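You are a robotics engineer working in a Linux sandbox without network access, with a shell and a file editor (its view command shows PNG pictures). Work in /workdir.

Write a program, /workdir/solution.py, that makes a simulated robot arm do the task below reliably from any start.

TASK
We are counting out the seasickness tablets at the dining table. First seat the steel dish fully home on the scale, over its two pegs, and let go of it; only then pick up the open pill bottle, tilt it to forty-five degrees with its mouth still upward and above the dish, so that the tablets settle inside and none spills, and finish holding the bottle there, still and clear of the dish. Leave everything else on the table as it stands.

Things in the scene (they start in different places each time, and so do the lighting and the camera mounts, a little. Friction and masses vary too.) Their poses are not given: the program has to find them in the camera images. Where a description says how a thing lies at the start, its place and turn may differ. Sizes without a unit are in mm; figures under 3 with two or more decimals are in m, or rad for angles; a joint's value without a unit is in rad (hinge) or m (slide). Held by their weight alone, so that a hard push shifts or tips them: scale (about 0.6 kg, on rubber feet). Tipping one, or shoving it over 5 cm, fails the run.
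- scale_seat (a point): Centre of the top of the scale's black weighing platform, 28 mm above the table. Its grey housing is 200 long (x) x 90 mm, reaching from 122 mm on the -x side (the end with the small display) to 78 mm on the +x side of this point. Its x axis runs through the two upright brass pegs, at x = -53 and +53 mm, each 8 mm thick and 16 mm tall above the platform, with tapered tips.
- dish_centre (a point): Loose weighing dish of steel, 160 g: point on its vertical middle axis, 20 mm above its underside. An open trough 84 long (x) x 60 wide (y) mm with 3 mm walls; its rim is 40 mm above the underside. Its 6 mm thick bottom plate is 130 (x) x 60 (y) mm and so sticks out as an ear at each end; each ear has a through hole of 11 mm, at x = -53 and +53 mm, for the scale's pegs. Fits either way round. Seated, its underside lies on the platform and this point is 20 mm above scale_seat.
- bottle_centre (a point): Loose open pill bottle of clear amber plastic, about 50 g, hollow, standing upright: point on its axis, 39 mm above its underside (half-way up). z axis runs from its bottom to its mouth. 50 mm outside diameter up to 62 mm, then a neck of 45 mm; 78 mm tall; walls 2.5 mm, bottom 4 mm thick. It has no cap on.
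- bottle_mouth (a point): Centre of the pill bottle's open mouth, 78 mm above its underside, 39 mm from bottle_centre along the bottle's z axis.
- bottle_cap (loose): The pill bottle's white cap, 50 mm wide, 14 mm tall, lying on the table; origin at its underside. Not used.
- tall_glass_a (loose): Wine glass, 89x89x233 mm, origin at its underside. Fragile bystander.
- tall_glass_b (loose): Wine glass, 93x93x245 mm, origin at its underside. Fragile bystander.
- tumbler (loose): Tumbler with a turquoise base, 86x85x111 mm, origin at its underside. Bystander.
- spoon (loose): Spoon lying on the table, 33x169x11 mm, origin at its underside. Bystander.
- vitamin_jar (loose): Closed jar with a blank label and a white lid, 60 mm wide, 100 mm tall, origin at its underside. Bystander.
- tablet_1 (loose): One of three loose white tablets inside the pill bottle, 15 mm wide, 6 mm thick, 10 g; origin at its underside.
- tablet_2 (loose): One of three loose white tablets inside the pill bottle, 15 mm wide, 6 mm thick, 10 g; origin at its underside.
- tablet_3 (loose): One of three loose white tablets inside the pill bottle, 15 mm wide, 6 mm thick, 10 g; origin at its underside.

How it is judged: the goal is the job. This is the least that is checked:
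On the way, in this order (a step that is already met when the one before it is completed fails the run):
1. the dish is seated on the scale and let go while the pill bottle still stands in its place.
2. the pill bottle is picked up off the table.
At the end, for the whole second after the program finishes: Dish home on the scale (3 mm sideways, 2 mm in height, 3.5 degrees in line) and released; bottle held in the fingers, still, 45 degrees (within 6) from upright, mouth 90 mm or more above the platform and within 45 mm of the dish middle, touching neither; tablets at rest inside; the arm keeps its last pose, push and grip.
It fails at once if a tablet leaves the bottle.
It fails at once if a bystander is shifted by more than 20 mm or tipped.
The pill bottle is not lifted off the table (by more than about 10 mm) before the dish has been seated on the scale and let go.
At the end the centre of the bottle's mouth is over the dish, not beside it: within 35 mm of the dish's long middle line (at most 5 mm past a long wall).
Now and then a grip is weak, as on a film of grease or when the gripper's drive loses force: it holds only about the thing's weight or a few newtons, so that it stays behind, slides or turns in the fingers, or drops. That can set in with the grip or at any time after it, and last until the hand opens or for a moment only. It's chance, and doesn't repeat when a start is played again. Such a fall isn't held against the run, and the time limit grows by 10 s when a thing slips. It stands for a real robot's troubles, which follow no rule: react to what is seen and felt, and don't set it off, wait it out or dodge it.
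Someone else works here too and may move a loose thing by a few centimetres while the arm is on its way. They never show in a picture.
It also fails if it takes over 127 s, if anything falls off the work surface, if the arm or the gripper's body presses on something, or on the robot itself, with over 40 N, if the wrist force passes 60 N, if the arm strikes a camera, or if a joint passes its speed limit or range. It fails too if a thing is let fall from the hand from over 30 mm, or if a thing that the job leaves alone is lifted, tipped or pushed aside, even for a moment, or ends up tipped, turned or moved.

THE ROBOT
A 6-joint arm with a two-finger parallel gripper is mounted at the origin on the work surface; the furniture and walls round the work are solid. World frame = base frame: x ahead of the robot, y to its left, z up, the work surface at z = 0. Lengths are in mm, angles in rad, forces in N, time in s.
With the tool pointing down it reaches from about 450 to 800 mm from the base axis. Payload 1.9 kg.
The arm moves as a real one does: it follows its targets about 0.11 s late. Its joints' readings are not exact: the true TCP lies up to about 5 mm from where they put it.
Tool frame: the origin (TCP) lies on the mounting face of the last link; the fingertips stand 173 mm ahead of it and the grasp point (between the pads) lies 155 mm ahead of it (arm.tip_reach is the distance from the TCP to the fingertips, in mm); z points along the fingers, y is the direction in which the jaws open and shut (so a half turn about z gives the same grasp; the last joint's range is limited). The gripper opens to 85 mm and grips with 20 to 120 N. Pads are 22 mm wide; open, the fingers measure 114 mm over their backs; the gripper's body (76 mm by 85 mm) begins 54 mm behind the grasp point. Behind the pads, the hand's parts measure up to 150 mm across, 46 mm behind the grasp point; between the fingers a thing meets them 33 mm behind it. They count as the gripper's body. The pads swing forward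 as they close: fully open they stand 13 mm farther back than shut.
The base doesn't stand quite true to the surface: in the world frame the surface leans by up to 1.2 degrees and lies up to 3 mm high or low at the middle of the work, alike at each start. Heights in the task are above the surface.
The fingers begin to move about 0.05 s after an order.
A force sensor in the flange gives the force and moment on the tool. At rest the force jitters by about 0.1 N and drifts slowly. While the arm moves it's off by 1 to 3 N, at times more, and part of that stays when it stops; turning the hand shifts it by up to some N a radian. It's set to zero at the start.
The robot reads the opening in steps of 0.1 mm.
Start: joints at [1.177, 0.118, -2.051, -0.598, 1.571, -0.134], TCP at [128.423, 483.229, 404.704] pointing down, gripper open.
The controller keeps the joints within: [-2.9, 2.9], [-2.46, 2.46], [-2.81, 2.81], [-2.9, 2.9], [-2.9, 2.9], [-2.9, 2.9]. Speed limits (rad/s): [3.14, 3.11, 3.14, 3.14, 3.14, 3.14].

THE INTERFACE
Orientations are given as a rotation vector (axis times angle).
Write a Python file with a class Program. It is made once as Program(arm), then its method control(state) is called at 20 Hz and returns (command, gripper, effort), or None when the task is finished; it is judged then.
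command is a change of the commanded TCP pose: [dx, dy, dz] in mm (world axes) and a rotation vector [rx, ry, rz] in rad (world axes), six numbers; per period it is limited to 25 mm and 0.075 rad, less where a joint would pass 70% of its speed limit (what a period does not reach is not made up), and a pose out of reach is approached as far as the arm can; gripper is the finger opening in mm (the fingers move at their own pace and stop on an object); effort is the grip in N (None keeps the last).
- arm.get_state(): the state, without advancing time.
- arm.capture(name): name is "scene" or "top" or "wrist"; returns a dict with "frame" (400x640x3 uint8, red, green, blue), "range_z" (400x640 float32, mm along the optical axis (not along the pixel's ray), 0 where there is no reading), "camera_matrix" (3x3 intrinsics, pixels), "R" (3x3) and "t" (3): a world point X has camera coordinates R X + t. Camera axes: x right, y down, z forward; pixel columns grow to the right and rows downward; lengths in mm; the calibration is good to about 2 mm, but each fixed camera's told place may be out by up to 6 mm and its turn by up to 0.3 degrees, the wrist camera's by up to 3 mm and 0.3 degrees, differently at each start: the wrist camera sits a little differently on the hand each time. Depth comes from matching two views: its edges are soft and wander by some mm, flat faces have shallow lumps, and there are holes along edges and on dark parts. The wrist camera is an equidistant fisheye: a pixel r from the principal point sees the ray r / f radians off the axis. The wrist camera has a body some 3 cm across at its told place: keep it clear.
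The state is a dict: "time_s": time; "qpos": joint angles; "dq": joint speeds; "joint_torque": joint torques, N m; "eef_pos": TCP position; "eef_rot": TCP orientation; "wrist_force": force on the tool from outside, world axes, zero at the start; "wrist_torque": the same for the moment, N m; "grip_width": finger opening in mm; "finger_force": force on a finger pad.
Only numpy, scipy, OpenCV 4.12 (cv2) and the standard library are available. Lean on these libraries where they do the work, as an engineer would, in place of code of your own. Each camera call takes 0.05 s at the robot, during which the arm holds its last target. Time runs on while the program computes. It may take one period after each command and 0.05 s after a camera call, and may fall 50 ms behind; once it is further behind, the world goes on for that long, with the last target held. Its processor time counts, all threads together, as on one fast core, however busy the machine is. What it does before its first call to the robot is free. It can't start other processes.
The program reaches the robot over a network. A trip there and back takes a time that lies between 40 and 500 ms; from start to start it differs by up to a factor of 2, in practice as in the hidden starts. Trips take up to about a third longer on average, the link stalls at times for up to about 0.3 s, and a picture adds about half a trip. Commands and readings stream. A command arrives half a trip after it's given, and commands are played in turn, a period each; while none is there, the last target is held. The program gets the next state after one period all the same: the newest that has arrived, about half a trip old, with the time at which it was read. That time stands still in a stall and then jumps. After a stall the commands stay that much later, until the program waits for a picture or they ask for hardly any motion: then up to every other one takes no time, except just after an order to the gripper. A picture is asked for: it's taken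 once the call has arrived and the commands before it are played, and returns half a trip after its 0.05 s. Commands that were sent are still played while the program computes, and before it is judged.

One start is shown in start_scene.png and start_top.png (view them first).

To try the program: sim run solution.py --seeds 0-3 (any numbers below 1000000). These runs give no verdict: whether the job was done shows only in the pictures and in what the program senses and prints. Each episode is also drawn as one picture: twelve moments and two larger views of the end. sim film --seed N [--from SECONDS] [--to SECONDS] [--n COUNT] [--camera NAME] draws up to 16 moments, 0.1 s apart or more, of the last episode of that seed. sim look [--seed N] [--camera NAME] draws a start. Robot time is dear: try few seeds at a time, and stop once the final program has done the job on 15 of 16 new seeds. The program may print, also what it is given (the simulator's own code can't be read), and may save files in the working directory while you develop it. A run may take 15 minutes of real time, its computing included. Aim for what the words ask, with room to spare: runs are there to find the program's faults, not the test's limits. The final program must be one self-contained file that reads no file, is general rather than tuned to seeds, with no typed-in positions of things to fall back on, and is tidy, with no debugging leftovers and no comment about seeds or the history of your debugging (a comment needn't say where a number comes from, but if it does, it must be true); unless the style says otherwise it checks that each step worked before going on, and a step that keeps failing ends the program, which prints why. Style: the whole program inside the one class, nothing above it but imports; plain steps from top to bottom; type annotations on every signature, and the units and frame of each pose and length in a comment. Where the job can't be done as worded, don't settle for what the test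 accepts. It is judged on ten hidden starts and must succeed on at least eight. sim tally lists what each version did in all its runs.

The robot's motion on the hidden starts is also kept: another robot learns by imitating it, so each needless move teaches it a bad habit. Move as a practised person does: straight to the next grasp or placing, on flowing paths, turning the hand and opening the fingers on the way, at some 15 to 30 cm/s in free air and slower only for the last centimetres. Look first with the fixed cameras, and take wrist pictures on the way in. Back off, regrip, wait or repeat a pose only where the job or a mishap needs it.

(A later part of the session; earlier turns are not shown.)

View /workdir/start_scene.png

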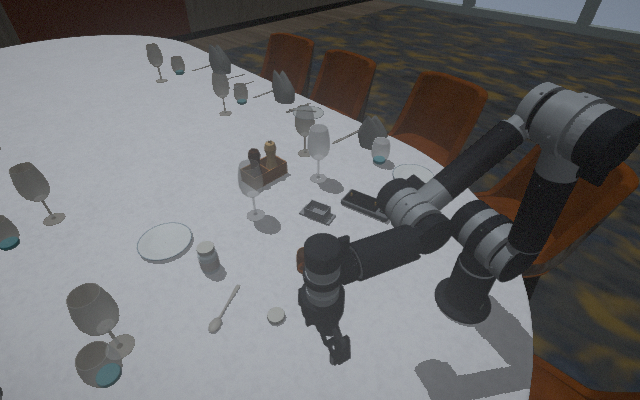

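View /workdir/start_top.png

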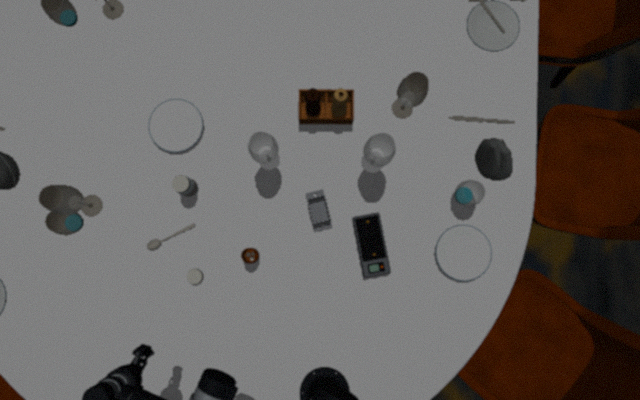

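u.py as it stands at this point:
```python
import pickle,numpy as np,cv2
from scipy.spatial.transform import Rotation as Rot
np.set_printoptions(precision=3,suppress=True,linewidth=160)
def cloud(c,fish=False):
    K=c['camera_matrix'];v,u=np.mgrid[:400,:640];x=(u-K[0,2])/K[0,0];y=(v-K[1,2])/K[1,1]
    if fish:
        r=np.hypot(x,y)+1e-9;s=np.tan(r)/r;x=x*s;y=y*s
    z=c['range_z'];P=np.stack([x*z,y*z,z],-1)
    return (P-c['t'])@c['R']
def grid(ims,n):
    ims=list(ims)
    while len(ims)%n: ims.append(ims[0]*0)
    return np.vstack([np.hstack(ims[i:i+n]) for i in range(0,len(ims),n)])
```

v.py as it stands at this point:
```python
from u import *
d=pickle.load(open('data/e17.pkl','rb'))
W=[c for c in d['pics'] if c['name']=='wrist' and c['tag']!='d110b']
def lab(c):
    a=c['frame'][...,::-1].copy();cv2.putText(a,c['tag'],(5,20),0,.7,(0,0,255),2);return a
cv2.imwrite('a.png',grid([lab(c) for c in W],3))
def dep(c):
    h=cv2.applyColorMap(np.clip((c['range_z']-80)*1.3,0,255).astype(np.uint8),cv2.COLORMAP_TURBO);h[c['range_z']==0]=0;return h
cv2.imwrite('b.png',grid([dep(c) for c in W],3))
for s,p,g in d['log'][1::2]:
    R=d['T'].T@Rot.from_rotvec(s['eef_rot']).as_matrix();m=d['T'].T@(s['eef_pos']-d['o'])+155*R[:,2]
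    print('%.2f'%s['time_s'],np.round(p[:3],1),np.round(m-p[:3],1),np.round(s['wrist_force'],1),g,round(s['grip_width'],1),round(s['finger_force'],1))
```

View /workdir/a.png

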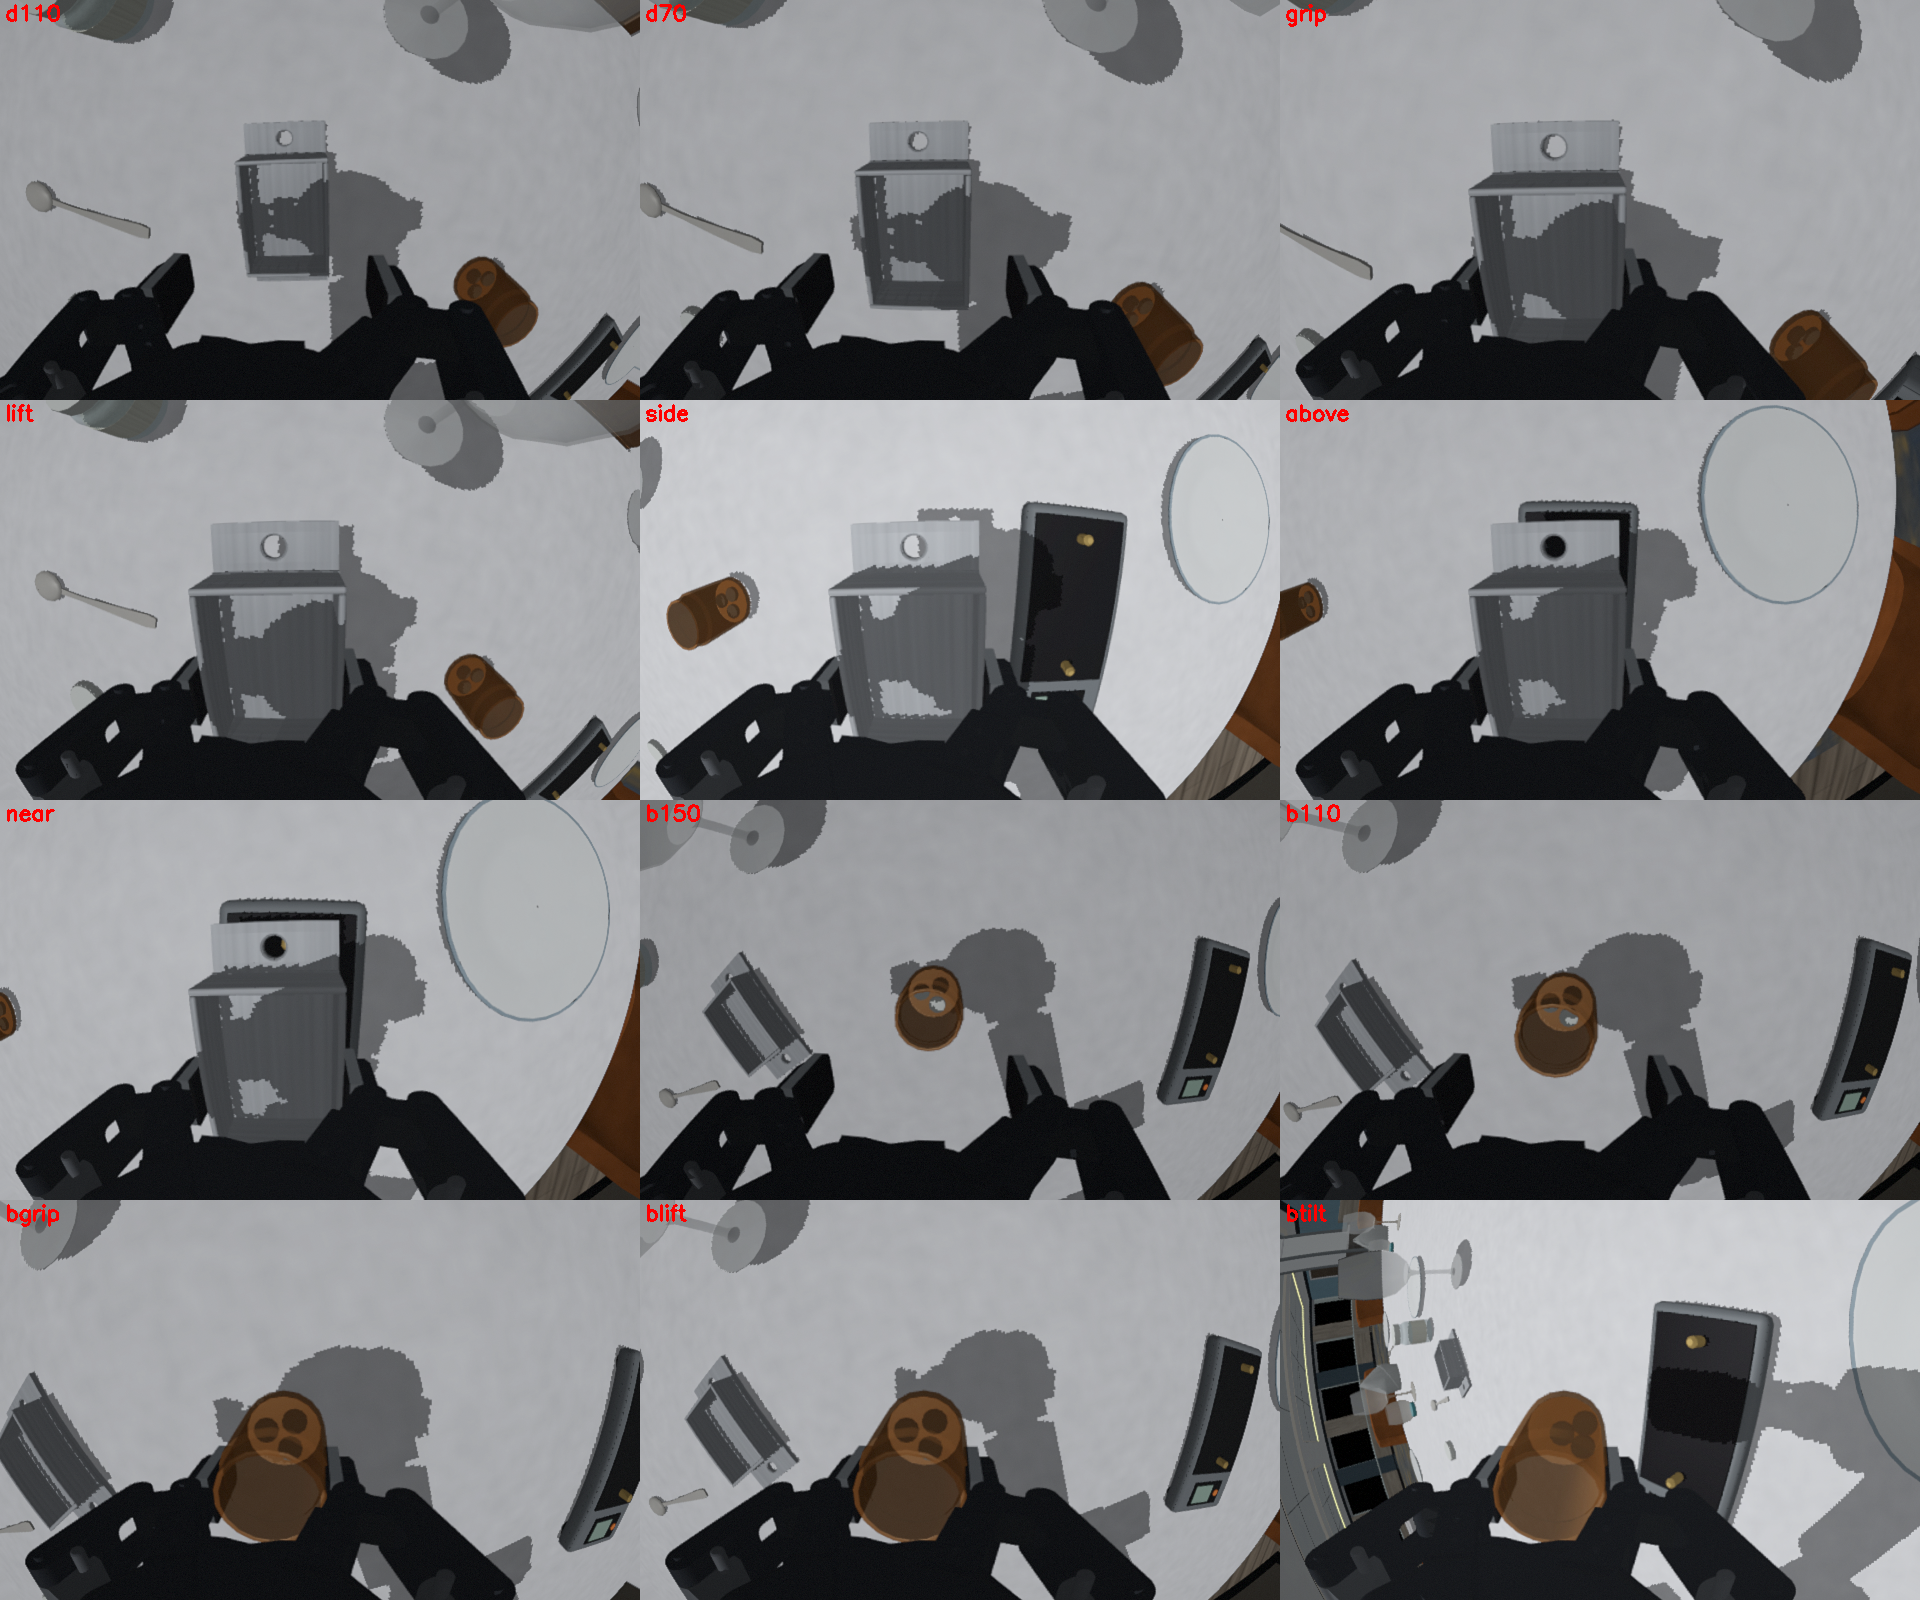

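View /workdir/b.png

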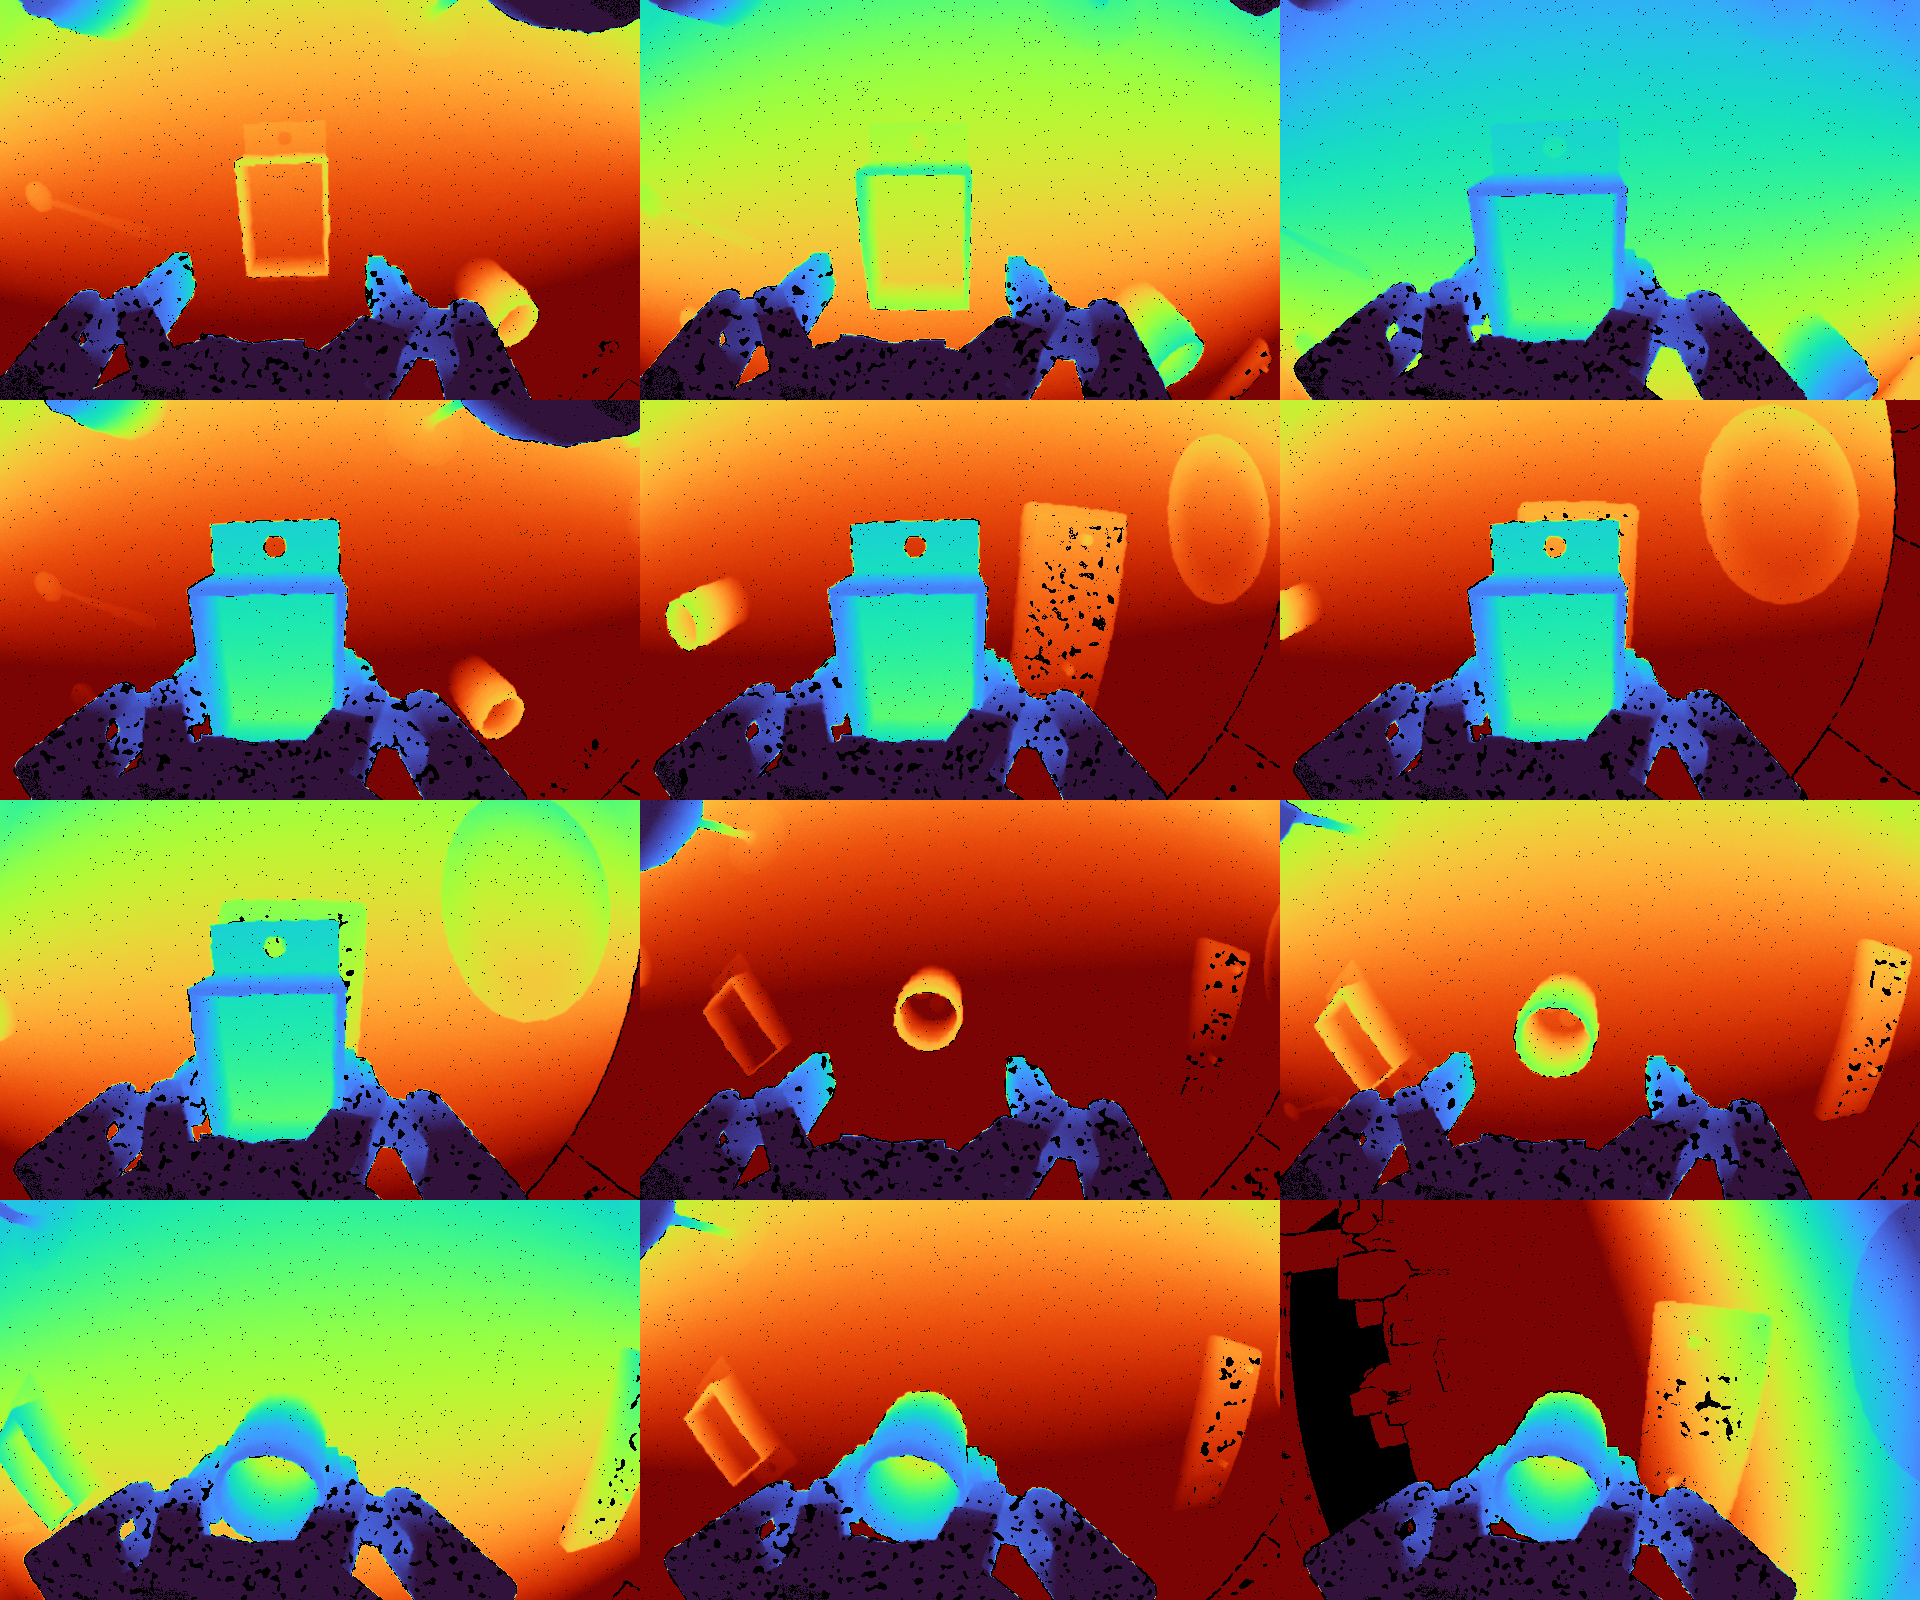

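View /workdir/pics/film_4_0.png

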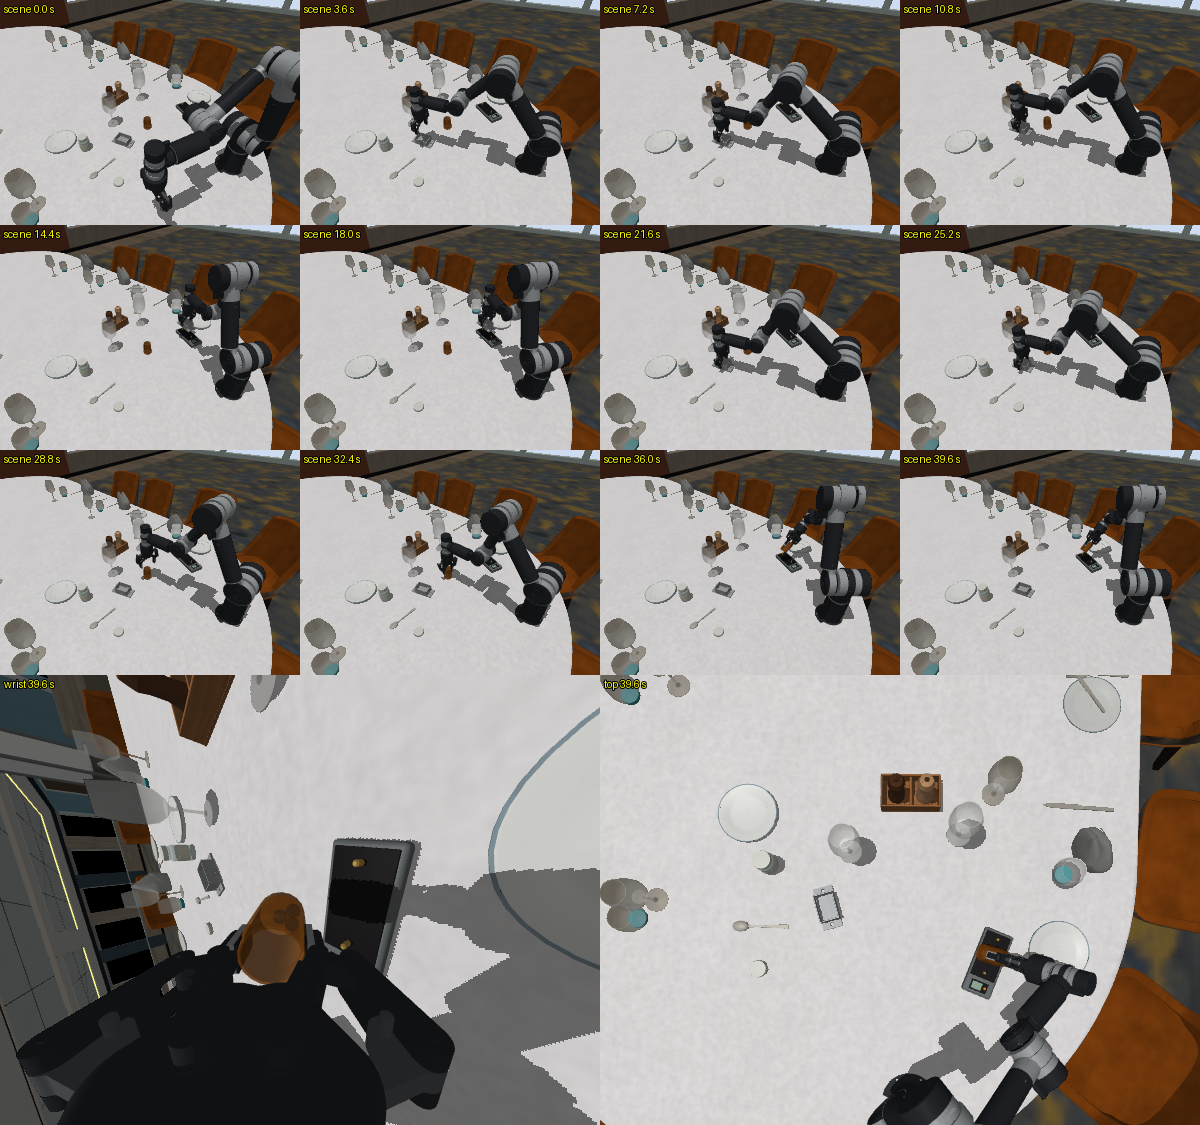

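```bash
cd /workdir; cat > v.py <<'E'
from u import *
from scipy.optimize import least_squares
d=pickle.load(open('data/e17.pkl','rb'))
S=[l[0] for l in d['log']][::4]
Q=np.array([s['qpos'] for s in S]);P=np.array([s['eef_pos'] for s in S]);RR=Rot.from_rotvec([s['eef_rot'] for s in S])
print(Q.min(0),Q.max(0))
import itertools
for a,b in itertools.product((1,-1),(1,-1)):
    R=Rot.from_euler('ZYXZ'[:3],np.c_[Q[:,0],Q[:,1]-Q[:,2]+Q[:,3]-np.pi/2,np.pi+a*(Q[:,4]-np.pi/2)])*Rot.from_euler('Z',b*Q[:,5])
    print(a,b,(R.inv()*RR).magnitude().max())
c,s=np.cos(Q[:,0]),np.sin(Q[:,0]);z=RR.as_matrix()[:,:,2]
A=[]
def link(a): return np.c_[np.sin(a)*c,np.sin(a)*s,np.cos(a)]
A=np.stack([np.c_[0*c,0*c,0*c+1],link(Q[:,1]),link(Q[:,1]-Q[:,2]),link(Q[:,1]-Q[:,2]+Q[:,3]),np.c_[-s,c,0*c],z],-1).reshape(-1,6)
k=np.linalg.lstsq(A,P.ravel(),rcond=None)[0];print(k,abs(A@k-P.ravel()).max())
W={c['tag']:c for c in d['pics'] if c['name']=='wrist'}
C=np.array([[0,-.963,-.269],[1,.001,-.001],[.001,-.269,.963]]);c0=np.array([68.38,21.14,31.04])
def toolcloud(c):
    cc=dict(c);cc['R']=C.T;cc['t']=-C.T@c0;return cloud(cc,True)[c['range_z']>0]
ims=[]
for t in ('d110','grip','bgrip','blift'):
    X=toolcloud(W[t]);X=X[(X[:,2]<215)&(abs(X[:,0])<80)&(abs(X[:,1])<90)]
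    for a in (0,1):
        im=np.zeros((500,450,3),np.uint8)
        o=np.argsort(X[:,1-a]);Y=X[o]
        im[((Y[:,2]-20)*2.5).astype(int).clip(0,499),((Y[:,a]+90)*2.5).astype(int)]=cv2.applyColorMap(((Y[:,1-a]+90)*1.4).astype(np.uint8)[None],cv2.COLORMAP_TURBO)[0]
        for zz in range(40,220,20): im[int((zz-20)*2.5),::6]=200;cv2.putText(im,str(zz),(0,int((zz-20)*2.5)),0,.4,(255,255,255))
        for xx in range(-80,90,20): im[::6,int((xx+90)*2.5)]=200
        ims.append(im)
cv2.imwrite('a.png',grid(ims,4))
cv2.imwrite('b.png',np.hstack([cv2.resize(W['side']['frame'][90:310,350:500,::-1],None,fx=4,fy=4,interpolation=0),cv2.resize(W['near']['frame'][90:310,200:380,::-1],None,fx=4,fy=4,interpolation=0)]))
E
python3 v.py
```

View /workdir/a.png

View /workdir/b.png

```text
[-0.89   0.098 -2.282 -1.225  1.547 -0.747] [ 1.177  0.869 -1.761 -0.216  2.174  0.288]
1 1 2.6934017446565646e-13
1 -1 1.493673125434466
-1 1 1.2064234598999817
-1 -1 1.8437208709387511
[263.58 357.05 290.15 213.76  66.82  50.15] 6.252776074688882e-13
```

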